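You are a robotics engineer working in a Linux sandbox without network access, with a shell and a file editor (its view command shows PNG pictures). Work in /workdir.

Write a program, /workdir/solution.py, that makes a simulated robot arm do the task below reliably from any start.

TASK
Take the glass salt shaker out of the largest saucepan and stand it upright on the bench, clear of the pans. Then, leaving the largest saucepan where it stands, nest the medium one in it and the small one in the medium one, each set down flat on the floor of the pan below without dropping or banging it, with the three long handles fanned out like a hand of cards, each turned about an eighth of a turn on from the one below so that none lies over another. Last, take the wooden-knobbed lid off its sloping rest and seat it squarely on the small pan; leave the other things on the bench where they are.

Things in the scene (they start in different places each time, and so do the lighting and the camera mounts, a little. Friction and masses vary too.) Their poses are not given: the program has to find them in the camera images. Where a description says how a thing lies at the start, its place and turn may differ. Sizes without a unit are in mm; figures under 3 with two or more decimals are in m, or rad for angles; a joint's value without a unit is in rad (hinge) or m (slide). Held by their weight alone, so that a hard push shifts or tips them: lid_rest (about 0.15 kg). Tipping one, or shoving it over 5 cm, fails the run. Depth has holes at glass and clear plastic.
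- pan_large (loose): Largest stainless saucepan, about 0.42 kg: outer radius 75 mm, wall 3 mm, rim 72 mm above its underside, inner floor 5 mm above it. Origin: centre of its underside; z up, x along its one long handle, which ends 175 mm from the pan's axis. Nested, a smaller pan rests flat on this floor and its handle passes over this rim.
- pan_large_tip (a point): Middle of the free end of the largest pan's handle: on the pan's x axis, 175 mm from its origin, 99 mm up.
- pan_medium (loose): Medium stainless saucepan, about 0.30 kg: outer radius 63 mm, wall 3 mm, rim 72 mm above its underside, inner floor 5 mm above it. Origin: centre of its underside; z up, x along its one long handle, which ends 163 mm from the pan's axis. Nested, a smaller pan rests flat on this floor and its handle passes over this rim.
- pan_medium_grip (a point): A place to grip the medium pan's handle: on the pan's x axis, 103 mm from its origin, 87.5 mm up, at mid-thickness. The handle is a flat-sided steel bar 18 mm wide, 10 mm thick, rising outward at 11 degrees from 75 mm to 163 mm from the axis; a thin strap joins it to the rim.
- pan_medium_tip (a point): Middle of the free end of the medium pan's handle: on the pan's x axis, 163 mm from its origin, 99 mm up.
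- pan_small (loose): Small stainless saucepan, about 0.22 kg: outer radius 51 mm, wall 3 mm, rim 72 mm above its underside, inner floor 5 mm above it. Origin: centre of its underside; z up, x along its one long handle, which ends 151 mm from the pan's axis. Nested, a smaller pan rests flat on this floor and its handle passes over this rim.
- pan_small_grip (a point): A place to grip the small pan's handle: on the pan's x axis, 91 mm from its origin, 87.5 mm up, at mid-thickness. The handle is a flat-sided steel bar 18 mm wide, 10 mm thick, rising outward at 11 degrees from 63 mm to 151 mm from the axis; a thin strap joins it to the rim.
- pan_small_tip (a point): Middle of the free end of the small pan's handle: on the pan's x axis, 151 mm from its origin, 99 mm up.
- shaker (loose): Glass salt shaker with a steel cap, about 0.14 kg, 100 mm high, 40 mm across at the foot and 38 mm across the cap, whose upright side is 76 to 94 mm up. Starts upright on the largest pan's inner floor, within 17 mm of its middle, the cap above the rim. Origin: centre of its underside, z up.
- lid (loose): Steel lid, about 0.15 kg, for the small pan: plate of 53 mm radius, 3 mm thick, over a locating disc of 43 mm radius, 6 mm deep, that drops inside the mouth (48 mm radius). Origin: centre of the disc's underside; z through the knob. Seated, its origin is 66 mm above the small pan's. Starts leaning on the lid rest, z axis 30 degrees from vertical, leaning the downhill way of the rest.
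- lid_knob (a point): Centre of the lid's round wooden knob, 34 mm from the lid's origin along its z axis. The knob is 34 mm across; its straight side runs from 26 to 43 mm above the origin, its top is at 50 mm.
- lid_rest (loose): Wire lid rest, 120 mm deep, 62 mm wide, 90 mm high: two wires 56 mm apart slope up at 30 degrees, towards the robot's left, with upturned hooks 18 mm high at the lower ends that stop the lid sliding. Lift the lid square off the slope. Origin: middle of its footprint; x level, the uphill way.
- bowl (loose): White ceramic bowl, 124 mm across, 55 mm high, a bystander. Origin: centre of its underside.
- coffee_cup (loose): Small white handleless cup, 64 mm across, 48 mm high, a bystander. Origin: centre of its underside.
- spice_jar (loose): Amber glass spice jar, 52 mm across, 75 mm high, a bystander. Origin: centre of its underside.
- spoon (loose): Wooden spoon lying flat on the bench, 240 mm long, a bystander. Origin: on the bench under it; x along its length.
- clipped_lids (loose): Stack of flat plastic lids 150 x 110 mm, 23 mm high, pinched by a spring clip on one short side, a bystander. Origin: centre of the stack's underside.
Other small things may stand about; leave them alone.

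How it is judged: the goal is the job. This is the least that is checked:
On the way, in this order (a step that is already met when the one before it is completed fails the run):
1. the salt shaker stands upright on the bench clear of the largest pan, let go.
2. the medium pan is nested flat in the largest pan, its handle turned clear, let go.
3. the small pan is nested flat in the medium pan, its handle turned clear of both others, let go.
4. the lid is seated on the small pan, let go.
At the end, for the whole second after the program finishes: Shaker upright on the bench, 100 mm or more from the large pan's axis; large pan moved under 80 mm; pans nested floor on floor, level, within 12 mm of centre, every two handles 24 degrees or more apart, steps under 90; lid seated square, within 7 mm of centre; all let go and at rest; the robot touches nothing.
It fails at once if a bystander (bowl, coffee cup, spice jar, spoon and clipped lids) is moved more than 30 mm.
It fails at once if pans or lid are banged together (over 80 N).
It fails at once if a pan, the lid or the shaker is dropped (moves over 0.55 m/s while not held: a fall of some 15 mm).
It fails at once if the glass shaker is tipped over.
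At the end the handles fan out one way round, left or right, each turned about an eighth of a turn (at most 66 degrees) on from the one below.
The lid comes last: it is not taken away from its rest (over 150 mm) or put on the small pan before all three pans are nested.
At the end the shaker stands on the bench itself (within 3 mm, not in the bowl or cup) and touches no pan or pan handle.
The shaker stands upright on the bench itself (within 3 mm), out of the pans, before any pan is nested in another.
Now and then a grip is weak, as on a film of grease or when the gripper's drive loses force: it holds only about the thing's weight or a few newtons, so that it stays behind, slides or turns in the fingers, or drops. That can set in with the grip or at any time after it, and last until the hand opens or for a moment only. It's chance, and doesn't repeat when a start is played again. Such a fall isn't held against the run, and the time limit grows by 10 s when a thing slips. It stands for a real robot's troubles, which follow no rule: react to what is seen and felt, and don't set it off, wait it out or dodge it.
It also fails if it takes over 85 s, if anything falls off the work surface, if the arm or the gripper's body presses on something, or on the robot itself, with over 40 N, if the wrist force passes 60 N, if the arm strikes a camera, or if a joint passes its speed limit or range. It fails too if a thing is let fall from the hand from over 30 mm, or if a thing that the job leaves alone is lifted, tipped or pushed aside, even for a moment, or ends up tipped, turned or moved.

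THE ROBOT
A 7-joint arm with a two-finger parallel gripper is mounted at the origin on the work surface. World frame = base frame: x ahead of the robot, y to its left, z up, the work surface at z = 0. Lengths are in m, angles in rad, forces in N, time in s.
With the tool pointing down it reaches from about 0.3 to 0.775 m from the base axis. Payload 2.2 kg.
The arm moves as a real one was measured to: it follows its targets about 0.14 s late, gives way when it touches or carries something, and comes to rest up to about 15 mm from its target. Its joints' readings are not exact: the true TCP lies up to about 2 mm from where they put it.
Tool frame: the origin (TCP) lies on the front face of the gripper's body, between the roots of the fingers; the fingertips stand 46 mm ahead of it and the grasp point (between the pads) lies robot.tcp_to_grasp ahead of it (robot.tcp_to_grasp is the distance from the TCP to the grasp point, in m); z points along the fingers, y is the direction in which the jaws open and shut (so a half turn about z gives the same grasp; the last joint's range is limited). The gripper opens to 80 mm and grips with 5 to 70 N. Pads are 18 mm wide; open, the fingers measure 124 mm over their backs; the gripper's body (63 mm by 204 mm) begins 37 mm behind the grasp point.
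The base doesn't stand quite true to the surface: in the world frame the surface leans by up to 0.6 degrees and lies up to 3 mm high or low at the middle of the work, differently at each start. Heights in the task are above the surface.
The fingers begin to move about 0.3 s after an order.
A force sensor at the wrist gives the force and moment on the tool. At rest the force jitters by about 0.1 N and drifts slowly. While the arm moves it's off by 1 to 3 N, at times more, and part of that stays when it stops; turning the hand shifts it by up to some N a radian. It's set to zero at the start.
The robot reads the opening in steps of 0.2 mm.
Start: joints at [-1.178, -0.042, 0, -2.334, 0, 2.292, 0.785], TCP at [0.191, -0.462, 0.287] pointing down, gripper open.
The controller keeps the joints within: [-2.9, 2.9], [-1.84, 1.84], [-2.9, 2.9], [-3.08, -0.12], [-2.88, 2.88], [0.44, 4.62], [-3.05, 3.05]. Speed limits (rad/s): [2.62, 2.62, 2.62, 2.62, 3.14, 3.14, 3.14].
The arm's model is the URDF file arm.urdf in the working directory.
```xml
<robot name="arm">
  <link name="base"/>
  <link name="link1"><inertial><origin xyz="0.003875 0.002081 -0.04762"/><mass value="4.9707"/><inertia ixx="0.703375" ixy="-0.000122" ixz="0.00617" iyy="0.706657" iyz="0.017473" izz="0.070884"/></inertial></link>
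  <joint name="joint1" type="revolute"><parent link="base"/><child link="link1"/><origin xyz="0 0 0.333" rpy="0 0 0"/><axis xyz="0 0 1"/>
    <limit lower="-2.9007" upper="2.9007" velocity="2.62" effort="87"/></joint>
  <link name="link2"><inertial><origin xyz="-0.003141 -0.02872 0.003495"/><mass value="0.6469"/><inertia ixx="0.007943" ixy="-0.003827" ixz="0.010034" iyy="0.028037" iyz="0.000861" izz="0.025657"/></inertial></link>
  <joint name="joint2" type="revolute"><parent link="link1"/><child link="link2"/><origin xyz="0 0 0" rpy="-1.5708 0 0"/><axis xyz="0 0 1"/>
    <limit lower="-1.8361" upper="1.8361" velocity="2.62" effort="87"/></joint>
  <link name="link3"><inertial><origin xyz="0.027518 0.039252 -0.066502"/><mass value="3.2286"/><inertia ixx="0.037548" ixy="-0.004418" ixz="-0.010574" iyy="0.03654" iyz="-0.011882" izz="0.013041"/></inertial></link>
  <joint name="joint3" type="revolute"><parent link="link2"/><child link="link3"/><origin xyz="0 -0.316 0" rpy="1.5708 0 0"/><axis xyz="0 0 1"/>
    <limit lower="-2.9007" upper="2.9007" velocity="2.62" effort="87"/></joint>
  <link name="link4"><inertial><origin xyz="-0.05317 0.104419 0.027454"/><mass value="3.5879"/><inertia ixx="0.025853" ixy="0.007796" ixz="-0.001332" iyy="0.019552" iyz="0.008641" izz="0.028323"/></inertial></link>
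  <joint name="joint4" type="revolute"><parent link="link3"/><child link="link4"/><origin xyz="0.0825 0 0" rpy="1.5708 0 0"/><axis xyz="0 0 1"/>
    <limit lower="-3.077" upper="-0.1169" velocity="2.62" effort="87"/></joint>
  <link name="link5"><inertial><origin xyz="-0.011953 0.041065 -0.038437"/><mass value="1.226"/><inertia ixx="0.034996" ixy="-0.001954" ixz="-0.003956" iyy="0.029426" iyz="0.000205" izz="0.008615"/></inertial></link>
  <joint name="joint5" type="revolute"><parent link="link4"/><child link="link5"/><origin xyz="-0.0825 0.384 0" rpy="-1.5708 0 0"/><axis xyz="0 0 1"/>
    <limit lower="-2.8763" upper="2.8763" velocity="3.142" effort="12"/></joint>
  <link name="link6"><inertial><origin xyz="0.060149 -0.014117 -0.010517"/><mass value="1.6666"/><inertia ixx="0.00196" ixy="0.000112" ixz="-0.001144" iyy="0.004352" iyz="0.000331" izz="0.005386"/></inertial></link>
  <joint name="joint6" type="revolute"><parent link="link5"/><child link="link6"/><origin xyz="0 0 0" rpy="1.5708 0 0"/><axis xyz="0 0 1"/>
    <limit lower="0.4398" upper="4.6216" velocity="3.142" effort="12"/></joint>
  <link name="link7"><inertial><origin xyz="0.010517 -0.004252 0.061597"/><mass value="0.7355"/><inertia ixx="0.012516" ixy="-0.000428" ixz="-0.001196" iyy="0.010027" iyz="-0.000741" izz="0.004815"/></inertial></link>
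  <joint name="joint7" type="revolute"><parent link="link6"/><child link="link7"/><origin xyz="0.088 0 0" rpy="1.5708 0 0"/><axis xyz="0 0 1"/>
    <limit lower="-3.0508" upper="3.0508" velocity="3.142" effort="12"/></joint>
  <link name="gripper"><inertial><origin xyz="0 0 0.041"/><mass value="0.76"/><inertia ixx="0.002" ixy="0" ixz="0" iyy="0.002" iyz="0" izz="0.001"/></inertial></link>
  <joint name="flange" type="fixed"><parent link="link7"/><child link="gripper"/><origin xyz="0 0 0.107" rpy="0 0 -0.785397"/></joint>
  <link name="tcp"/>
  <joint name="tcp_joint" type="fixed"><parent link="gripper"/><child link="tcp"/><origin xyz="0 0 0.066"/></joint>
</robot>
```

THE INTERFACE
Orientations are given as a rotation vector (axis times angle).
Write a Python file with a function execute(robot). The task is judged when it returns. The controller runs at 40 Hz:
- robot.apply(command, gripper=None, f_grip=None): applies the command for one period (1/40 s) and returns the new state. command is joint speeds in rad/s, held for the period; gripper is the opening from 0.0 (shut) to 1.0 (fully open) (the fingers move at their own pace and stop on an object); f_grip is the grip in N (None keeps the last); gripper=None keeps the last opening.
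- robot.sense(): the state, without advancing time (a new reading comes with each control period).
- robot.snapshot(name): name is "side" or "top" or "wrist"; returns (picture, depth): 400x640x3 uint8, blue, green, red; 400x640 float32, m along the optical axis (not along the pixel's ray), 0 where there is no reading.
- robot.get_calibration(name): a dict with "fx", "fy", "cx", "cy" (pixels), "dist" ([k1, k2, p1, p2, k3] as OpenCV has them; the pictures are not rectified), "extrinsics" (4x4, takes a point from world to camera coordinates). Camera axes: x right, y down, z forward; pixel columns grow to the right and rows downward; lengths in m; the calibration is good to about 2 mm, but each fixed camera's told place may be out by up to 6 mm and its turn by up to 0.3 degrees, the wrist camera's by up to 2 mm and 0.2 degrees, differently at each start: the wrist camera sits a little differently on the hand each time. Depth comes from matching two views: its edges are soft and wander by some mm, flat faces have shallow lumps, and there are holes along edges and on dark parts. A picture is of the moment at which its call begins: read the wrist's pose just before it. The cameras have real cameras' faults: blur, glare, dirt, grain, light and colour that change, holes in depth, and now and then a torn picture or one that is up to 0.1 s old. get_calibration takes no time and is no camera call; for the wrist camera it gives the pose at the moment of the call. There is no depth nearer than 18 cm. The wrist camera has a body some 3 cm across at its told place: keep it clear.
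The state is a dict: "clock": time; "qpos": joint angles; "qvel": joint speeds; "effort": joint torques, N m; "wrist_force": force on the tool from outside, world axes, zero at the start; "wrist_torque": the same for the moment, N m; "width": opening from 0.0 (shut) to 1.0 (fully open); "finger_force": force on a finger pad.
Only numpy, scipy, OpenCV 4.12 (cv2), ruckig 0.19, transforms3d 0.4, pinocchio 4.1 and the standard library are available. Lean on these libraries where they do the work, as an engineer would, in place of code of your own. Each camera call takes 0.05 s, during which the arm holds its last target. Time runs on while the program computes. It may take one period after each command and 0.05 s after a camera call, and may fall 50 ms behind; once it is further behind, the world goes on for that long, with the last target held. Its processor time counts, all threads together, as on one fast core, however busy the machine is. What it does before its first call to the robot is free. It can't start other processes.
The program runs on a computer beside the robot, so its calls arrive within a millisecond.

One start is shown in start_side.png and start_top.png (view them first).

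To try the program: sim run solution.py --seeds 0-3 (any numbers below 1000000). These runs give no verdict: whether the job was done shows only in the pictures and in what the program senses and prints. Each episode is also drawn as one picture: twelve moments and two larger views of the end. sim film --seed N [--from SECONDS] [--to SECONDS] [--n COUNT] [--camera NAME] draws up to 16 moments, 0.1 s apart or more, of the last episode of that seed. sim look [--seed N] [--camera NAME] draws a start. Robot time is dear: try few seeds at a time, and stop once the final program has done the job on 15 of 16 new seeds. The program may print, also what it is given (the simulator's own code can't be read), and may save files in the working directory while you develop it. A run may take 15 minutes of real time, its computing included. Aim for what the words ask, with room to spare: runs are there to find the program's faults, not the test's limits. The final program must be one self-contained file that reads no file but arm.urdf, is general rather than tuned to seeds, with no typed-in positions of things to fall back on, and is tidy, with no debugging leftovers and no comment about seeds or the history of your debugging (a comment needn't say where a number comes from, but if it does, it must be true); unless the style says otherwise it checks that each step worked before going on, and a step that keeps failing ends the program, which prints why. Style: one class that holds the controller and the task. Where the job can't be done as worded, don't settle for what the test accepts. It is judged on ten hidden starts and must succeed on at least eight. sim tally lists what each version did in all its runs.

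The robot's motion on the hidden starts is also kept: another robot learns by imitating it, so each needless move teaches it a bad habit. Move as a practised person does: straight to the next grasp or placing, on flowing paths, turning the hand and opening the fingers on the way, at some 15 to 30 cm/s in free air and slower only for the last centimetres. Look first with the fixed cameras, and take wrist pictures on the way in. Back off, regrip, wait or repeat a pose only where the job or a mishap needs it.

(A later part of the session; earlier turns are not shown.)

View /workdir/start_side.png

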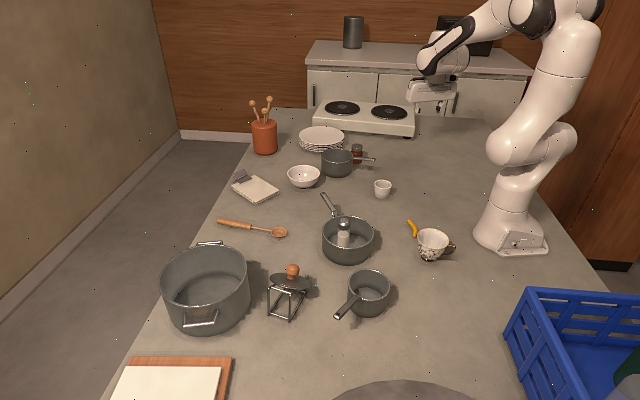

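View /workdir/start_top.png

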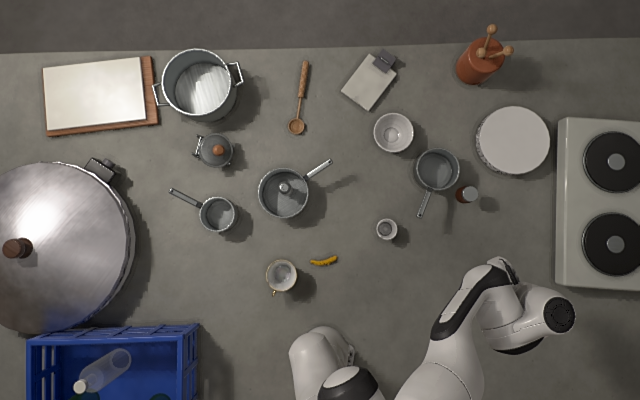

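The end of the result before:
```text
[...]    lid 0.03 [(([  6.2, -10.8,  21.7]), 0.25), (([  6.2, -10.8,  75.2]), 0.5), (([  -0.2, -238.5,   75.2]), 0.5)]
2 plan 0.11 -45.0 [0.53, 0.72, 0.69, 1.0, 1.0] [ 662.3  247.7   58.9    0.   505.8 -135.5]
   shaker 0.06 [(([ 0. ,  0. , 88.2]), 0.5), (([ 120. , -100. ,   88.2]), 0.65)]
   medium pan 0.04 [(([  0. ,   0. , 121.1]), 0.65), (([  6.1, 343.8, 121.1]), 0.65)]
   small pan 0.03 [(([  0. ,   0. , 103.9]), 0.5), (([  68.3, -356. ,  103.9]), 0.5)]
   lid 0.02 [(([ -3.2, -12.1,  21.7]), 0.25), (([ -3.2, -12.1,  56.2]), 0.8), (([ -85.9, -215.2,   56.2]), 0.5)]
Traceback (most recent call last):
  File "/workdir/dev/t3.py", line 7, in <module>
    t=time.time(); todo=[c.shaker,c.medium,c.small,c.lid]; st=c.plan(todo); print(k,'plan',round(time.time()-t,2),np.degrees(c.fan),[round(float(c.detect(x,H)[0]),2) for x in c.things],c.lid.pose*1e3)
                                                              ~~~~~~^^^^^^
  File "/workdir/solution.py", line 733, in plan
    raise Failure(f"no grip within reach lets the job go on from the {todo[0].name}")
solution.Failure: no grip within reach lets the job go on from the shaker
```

```bash
cd /workdir; cat > dev/t4.py <<'E'
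import sys,time; sys.path.insert(0,'.')
from solution import *
from armsim import Fake
np.set_printoptions(precision=3,suppress=True,linewidth=200)
r=Fake(3); r.apply=lambda *a:0; c=PanNester(r); c.survey(); print(c.lid.pose)
for lid in (c.lid.pose,np.array([.68,-.27,.056,0,.5,.135]),np.array([.70,-.2,.056,0,.45,.26]),np.array([.63,-.36,.056,0,.45,.26])):
  for y in (-1,0,1.5):
    h=c.hand_for(lid,(c.lid.grips[0],y)); q=c.joints_at(h); q2=c.joints_for(h,q,30); print(q,np.linalg.norm(c.kinematics(q)[0]-h[:3]),q2,np.linalg.norm(c.kinematics(q2)[0]-h[:3]))
E
python3 dev/t4.py
```

```text
[ 0.644 -0.275  0.054  0.     0.453  0.262]
[-0.5    1.332  0.    -0.511  0.267  1.392  1.272] 0.003032446422074357 [-0.5    1.322  0.    -0.531  0.267  1.401  1.27 ] 0.003280017463180152
[-0.5    1.332  0.    -0.511  0.267  1.392  0.272] 0.00303244642207396 [-0.5    1.322  0.    -0.531  0.267  1.401  0.27 ] 0.003280017463180163
[-0.5    1.332  0.    -0.511  0.267  1.392 -1.228] 0.003032446422074648 [-0.5    1.322  0.    -0.531  0.267  1.401 -1.23 ] 0.0032800174631790946
[-0.502  1.359  0.    -0.472  0.367  1.464  1.255] 0.008659882801577992 [-0.497  1.195  0.    -0.768  0.362  1.589  1.211] 0.017371830432870706
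[-0.502  1.359  0.    -0.472  0.367  1.464  0.255] 0.008659882801581573 [-0.497  1.195  0.    -0.768  0.362  1.589  0.211] 0.017364206702143208
[-0.502  1.359  0.    -0.472  0.367  1.464 -1.245] 0.008659882801583224 [-0.497  1.195  0.    -0.768  0.362  1.589 -1.289] 0.01736473037716646
[-0.385  1.313  0.    -0.544  0.306  1.44   1.374] 0.020843707580805813 [-0.388  1.417  0.    -0.354  0.309  1.357  1.399] 0.021274939450210178
[-0.385  1.313  0.    -0.544  0.306  1.44   0.374] 0.02084370758080485 [-0.388  1.417  0.    -0.354  0.309  1.357  0.399] 0.02127493949675966
[-0.385  1.313  0.    -0.544  0.306  1.44  -1.126] 0.02084370758080627 [-0.388  1.417  0.    -0.354  0.309  1.357 -1.101] 0.02127493944452106
[-0.608  1.881  0.     0.502  0.232  0.917  1.268] 0.11740389917290867 [-0.612  2.094  0.     0.892  0.242  0.746  1.304] 0.19320794919290663
[-0.608  1.881  0.     0.502  0.232  0.917  0.268] 0.11740389917254161 [-0.612  2.094  0.     0.892  0.242  0.746  0.304] 0.19320789123420137
[-0.608  1.881  0.     0.502  0.232  0.917 -1.232] 0.1174038991726492 [-0.612  2.094  0.     0.892  0.242  0.746 -1.196] 0.19320790882310865
```

```bash
cd /workdir; cat > dev/ed.py <<'E'
s=open('/workdir/solution.py').read()
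def rep(a,b):
    global s
    assert s.count(a)>=1,a
    s=s.replace(a,b)
def between(a,b,new):
    global s
    i=s.index(a); j=s.index(b,i); s=s[:i]+new+s[j:]
def save(): open('/workdir/solution.py','w').write(s)
E
PYTHONPATH=dev python3 - <<'E'
from ed import *
rep("from collections import deque","from collections import deque, namedtuple")
rep('''class Mishap(''','''# How the hand sits on a thing: the point gripped (in the thing's frame), the hand's yaw from the
# thing's, and how much less than the thing the hand leans towards the thing's x axis.
Hold = namedtuple("Hold", "point yaw upright")


class Mishap(''')
between("    def hand_for(","    # ------------------------------------------------------------------ arm",'''    @staticmethod
    def lean(heading, angle):
        """The tilt that leans the z axis by `angle` towards `heading`."""
        return angle * np.array([-np.sin(heading), np.cos(heading)])

    def hand_for(self, pose, hold):
        """The pose of the hand that holds a thing at `pose`."""
        return np.r_[self.to_world(pose, hold.point), pose[3] + hold.yaw,
                     pose[4:] - self.lean(pose[3], hold.upright)]

    def thing_in(self, hand, hold):
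        """The pose of the thing in a hand: the inverse of hand_for."""
        yaw = hand[3] - hold.yaw
        pose = np.r_[hand[:3], yaw, hand[4:] + self.lean(yaw, hold.upright)]
        pose[:3] = self.to_world(pose, -hold.point)
        return pose

''')
between("    def reachable(","    def timing",'''    def stretch(self, pose):
        """How hard the arm must stretch for a pose: 0 if at ease, infinite if out of reach."""
        q = self.joints_at(pose)
        if (np.linalg.norm(self.kinematics(q)[0] - pose[:3]) > 0.001 or q[3] > -0.75
                or np.any(q < self.model.lowerPositionLimit + 0.15)
                or np.any(q > self.model.upperPositionLimit - 0.15)):
            return np.inf
        return max(q[3] + 1.3, 0.0)

    def reachable(self, pose):
        return self.stretch(pose) < np.inf

''')
rep("np.radians(np.arange(-135, -44, 15)) if len(places) else []","np.radians(np.arange(-130, -49, 10)) if len(places) else []")
rep("leaning = np.r_[0, 0, 0, 0, LID_LEAN * -np.sin(downhill), LID_LEAN * np.cos(downhill)]","leaning = np.r_[0, 0, 0, downhill, self.lean(downhill, LID_LEAN)]")
rep("crown[best] - centre[2], 0, leaning[4:])","crown[best] - centre[2], downhill, leaning[4:])")
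rep('''            pose[3] += self.handle_turn(thing, self.to_local(pose, points))
''','''            pose[3] += self.handle_turn(thing, self.to_local(pose, points))
        elif np.linalg.norm(pose[4:]) > 3 * LEVEL:  # a round thing's x axis is the way it leans
            pose[3] += self.wrap(np.arctan2(-pose[4], pose[5]) - pose[3])
''')
rep('''[lean * np.array([np.cos(way), np.sin(way)])
                                for lean in (0.4, 0.8) for way in''','''[self.lean(way, angle)
                                for angle in (0.4, 0.8) for way in''')
between("        if thing.has_handle:\n            handle = thing.outline","    def plan(",'''        half_turns, crowding = np.pi * np.arange(-2, 3), 0.0
        if thing.has_handle:
            handle = thing.outline[thing.outline[:, 0] > thing.radius + 0.04]
            crowding = 2 * tightness(handle, goal + 0.08 * UP, goal)
            turns = self.wrap(goal[3] - pose[3]) + 2 * np.pi * np.arange(-1, 2)
            options = [(0.5 * rank, Hold(point, yaw, 0.0), turns)
                       for (rank, point), yaw in product(enumerate(thing.grips), half_turns)]
        else:
            options = [(0.0, Hold(thing.grips[0], yaw - pose[3], 0.0), [0.0])
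                       for yaw in np.radians(np.arange(-180, 271, 22.5))]
            # With the jaws across the slope the hand may lean less than the lid: it reaches further.
            slope = np.linalg.norm(pose[4:])
            if slope > 3 * LEVEL:
                options += [(3 * share, Hold(thing.grips[0], yaw, share * slope), [0.0, -0.8, 0.8])
                            for share, yaw in product((0.5, 1.0), half_turns)]
        ways = []
        for penalty, hold, turns in options:
            pick = self.hand_for(pose, hold)
            penalty += crowding + 8 * self.stretch(pick)
            if penalty == np.inf:
                continue
            penalty += tightness(hand, pick)
            for turn in turns:
                place = self.hand_for(np.r_[goal[:3], pose[3] + turn, goal[4:]], hold)
                if thing is self.shaker:
                    ways.append((penalty, hold, pick, place))
                elif self.reachable(place):
                    ways.append((penalty + 8 * self.stretch(place) + tightness(hand, place),
                                 hold, pick, place))
        return ways

''')
rep('''        turn = np.r_[0, 0, 0, self.hold[1], 0, 0]
        return np.vstack([self.to_local(turn, thing.outline - self.hold[0]),''','''        return np.vstack([self.to_local(self.hand_for(np.zeros(6), self.hold), thing.outline),''')
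rep('''        if start[4:].any():
            way.append(start + np.r_[0.025 * self.rotation(start)[:, 2], 0, 0, 0])''','''        if thing.pose[4:].any():
            way.append(start + np.r_[0.025 * self.rotation(thing.pose)[:, 2], 0, 0, 0])''')
rep("self.hold[0][0]","self.hold.point[0]"); rep("self.hold[1]","self.hold.yaw"); rep("hold[1]","hold.yaw")
rep('''        if grasp[4:].any():
            self.go(grasp + np''','''        if not self.reachable(grasp):
            raise Mishap(thing, "needs another grip")
        if np.linalg.norm(grasp[4:]) > LEVEL:
            self.go(grasp + np''')
save()
E
sed -i "s/print('  ',th.name,/print('  ',th.name,np.degrees([hold.upright,pick[3],place[3]]),round(c.stretch(pick),2),/" dev/t3.py
OMP_NUM_THREADS=1 python3 dev/t3.py | sed 's/array//g'
```

```text
0 plan 0.22 45.0 [0.67, 0.69, 0.69, 1.0, 0.9] [  696.   -147.5    56.  -1570.8   523.6     0. ]
   shaker [  0.  -67.5 -67.5] 0.0 0.06 [(([ 0. ,  0. , 86.3]), 0.5), (([-128. ,  -96. ,   86.3]), 0.65)]
   medium pan [  0. -76. -53.] 0.0 0.03 [(([ 0. ,  0. , 99.1]), 0.5), (([ -6.9, 291.3,  99.1]), 0.5)]
   small pan [ 0. 68. -8.] 0.0 0.04 [(([  0. ,   0. , 123.3]), 0.65), (([  71. , -290.4,  123.3]), 0.65)]
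   lid [0. 0. 0.] 0.05 0.02 [(([  0. , -12.5,  21.7]), 0.25), (([  0. , -12.5,  66.5]), 0.8), (([-144. ,  184.5,   66.5]), 0.5)]
1 plan 0.14 45.0 [0.66, 0.71, 0.61, 1.0, 1.0] [  603.6   279.     64.3 -1221.7   492.    179.1]
   shaker [  0.  -67.5 -67.5] 0.0 0.06 [(([ 0. ,  0. , 86.3]), 0.5), (([ 60. , 148. ,  86.3]), 0.65)]
   medium pan [  0. -56. 139.] 0.0 0.04 [(([ 0. ,  0. , 96.4]), 0.5), (([  80.6, -175.9,   96.4]), 0.5)]
   small pan [0. 8. 4.] 0.0 0.02 [(([  0. ,   0. , 100.6]), 0.5), (([123.3, 302.9, 100.6]), 0.5)]
   lid [ 0.  67.5 67.5] 0.0 0.03 [(([  4.3, -11.7,  21.7]), 0.25), (([  4.3, -11.7,  73.6]), 0.5), (([   2.6, -243. ,   73.6]), 0.5)]
2 plan 0.16 -45.0 [0.53, 0.72, 0.69, 1.0, 1.0] [  664.3   252.1    62.2 -1745.3   515.6   -90.9]
   shaker [0. 0. 0.] 0.0 0.07 [(([ 0. ,  0. , 88.2]), 0.5), (([ 120. , -100. ,   88.2]), 0.65)]
   medium pan [ 0. 12. 17.] 0.0 0.04 [(([  0. ,   0. , 121.1]), 0.65), (([  6.1, 343.8, 121.1]), 0.65)]
   small pan [  0.  66. 152.] 0.0 0.04 [(([  0. ,   0. , 103.9]), 0.5), (([  68.3, -356. ,  103.9]), 0.5)]
   lid [  0.  157.5 157.5] 0.0 0.02 [(([ -2.2, -12.3,  21.7]), 0.25), (([ -2.2, -12.3,  52.9]), 0.8), (([ -89.3, -219.4,   52.9]), 0.5)]
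3 plan 0.17 -45.0 [0.63, 0.7, 0.72, 1.0, 0.77] [  643.6  -273.     57.  -1221.7   492.    179.1]
   shaker [  0.  -22.5 -22.5] 0.0 0.07 [(([ 0. ,  0. , 92.9]), 0.5), (([-212. , -144. ,   92.9]), 0.8)]
   medium pan [ 0. 30. 39.] 0.0 0.11 [(([0., 0., 6.]), 0.25), (([-31.2,  18. ,   6. ]), 0.25), (([-31.2,  18. , 130.7]), 0.4), (([ 72.6, 195.5, 130.7]), 0.65)]
   small pan [  0.  70. 174.] 0.0 0.03 [(([  0. ,   0. , 100.6]), 0.5), (([ -36.3, -394.7,  100.6]), 0.5)]
   lid [ 15. 110. 110.] 0.04 0.03 [(([  4.3, -11.7,  21.7]), 0.25), (([  4.3, -11.7,  58.9]), 0.8), (([-145.4,  225. ,   58.9]), 0.5)]
4 plan 0.15 -45.0 [0.65, 0.6, 0.74, 1.0, 0.97] [  680.3   156.1    56.3 -1745.3   515.6   -90.9]
   shaker [0. 0. 0.] 0.0 0.06 [(([ 0. ,  0. , 87.7]), 0.5), (([ 16. , 136. ,  87.7]), 0.65)]
   medium pan [  0. 148.  83.] 0.0 0.04 [(([ 0. ,  0. , 93.6]), 0.5), (([ 125.9, -252.9,   93.6]), 0.5)]
   small pan [  0. 136.  38.] 0.0 0.05 [(([  0. ,   0. , 126.9]), 0.65), (([102.8, 519.8, 126.9]), 0.65)]
   lid [ 0. 45. 45.] 0.0 0.02 [(([ -2.2, -12.3,  21.7]), 0.25), (([ -2.2, -12.3,  60.6]), 0.65), (([-149.3,   36.6,   60.6]), 0.5)]
5 plan 0.13 45.0 [0.67, 0.66, 0.74, 1.0, 0.97] [  632.   -231.5    56.1 -1570.8   523.6     0. ]
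   shaker [0. 0. 0.] 0.0 0.07 [(([ 0. ,  0. , 85.5]), 0.5), (([ 176. , -104. ,   85.5]), 0.65)]
   medium pan [  0. -12.  37.] 0.0 0.03 [(([  0. ,   0. , 100.2]), 0.5), (([ 58.6, 422.5, 100.2]), 0.5)]
   small pan [ 0. 16. 82.] 0.0 0.03 [(([ 0. ,  0. , 98.5]), 0.5), (([   6.6, -261.3,   98.5]), 0.5)]
   lid [ 0. 90. 90.] 0.0 0.02 [(([  0. , -12.5,  21.7]), 0.25), (([  0. , -12.5,  62.8]), 0.8), (([-168. ,  280.5,   62.8]), 0.5)]
6 plan 0.21 -45.0 [0.64, 0.69, 0.57, 1.0, 0.97] [  660.   -227.5    59.2 -1570.8   523.6     0. ]
   shaker [0. 0. 0.] 0.0 0.11 [(([ 0.,  0., 88.]), 0.5), (([-20., 148.,  88.]), 0.65)]
   medium pan [  0. -36.   1.] 0.0 0.05 [(([ 0. ,  0. , 97.5]), 0.5), (([ 129.5, -178.7,   97.5]), 0.5)]
   small pan [  0.  24. 136.] 0.0 0.07 [(([  0. ,   0. , 114.9]), 0.5), (([-81.7, 520.5, 114.9]), 0.5)]
   lid [  0. 135. 135.] 0.05 0.03 [(([  0. , -12.5,  21.7]), 0.25), (([  0. , -12.5,  61.3]), 0.8), (([-100. ,  364.5,   61.3]), 0.5)]
7 plan 0.16 -45.0 [0.63, 0.69, 0.62, 1.0, 1.0] [  524.3  -351.9    61.7 -1745.3   515.6   -90.9]
   shaker [  0.  -22.5 -22.5] 0.0 0.09 [(([  0. ,   0. , 110.9]), 0.5), (([ 108. , -200. ,  110.9]), 0.8)]
   medium pan [  0.  26. -91.] 0.0 0.03 [(([ 0. ,  0. , 95.3]), 0.5), (([ 11.1, 152.5,  95.3]), 0.5)]
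   small pan [ 0. 24. 44.] 0.0 0.04 [(([  0. ,   0. , 104.1]), 0.5), (([ -92.8, -400.5,  104.1]), 0.5)]
   lid [ 0. 45. 45.] 0.0 0.05 [(([ -2.2, -12.3,  21.7]), 0.25), (([ -2.2, -12.3,  74.7]), 0.8), (([-69.3, 372.6,  74.7]), 0.5)]
8 plan 0.24 -45.0 [0.62, 0.33, 0.76, 1.0, 0.87] [  631.7  -255.9    57.7 -1396.3   515.6    90.9]
   shaker [  0. -45. -45.] 0.0 0.11 [(([ 0. ,  0. , 86.4]), 0.5), (([ 180. , -162. ,   86.4]), 0.65)]
   medium pan [  0. -12. -31.] 0.0 0.03 [(([ 0. ,  0. , 96.8]), 0.5), (([ 48.3, 370.2,  96.8]), 0.5)]
   small pan [  0.  -4. -76.] 0.0 0.03 [(([  0. ,   0. , 101.8]), 0.5), (([ -14.8, -381.2,  101.8]), 0.5)]
   lid [  0.  -67.5 -67.5] 0.11 0.04 [(([  2.2, -12.3,  21.7]), 0.25), (([  2.2, -12.3,  89.9]), 0.8), (([-194.7,  316.6,   89.9]), 0.5)]
9 plan 0.14 -45.0 [0.62, 0.67, 0.62, 1.0, 0.93] [  663.7   240.1    65.7 -1396.3   515.6    90.9]
   shaker [  0. -90. -90.] 0.0 0.1 [(([ 0. ,  0. , 87.6]), 0.5), (([  28. , -176. ,   87.6]), 0.65)]
   medium pan [  0. -38.   3.] 0.0 0.07 [(([  0. ,   0. , 119.2]), 0.65), (([100.4, 396.8, 119.2]), 0.65)]
   small pan [  0.  28. -42.] 0.0 0.06 [(([  0. ,   0. , 103.3]), 0.5), (([  38.2, -500.7,  103.3]), 0.5)]
   lid [  0. -45. -45.] 0.0 0.06 [(([  2.2, -12.3,  21.7]), 0.25), (([  2.2, -12.3,  71.8]), 0.8), (([-230.7, -211.4,   71.8]), 0.5)]
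0.274999999999999 [20.  30.  -2.9 73.8 -0.3 -0.4] 0.24047005383792516
```

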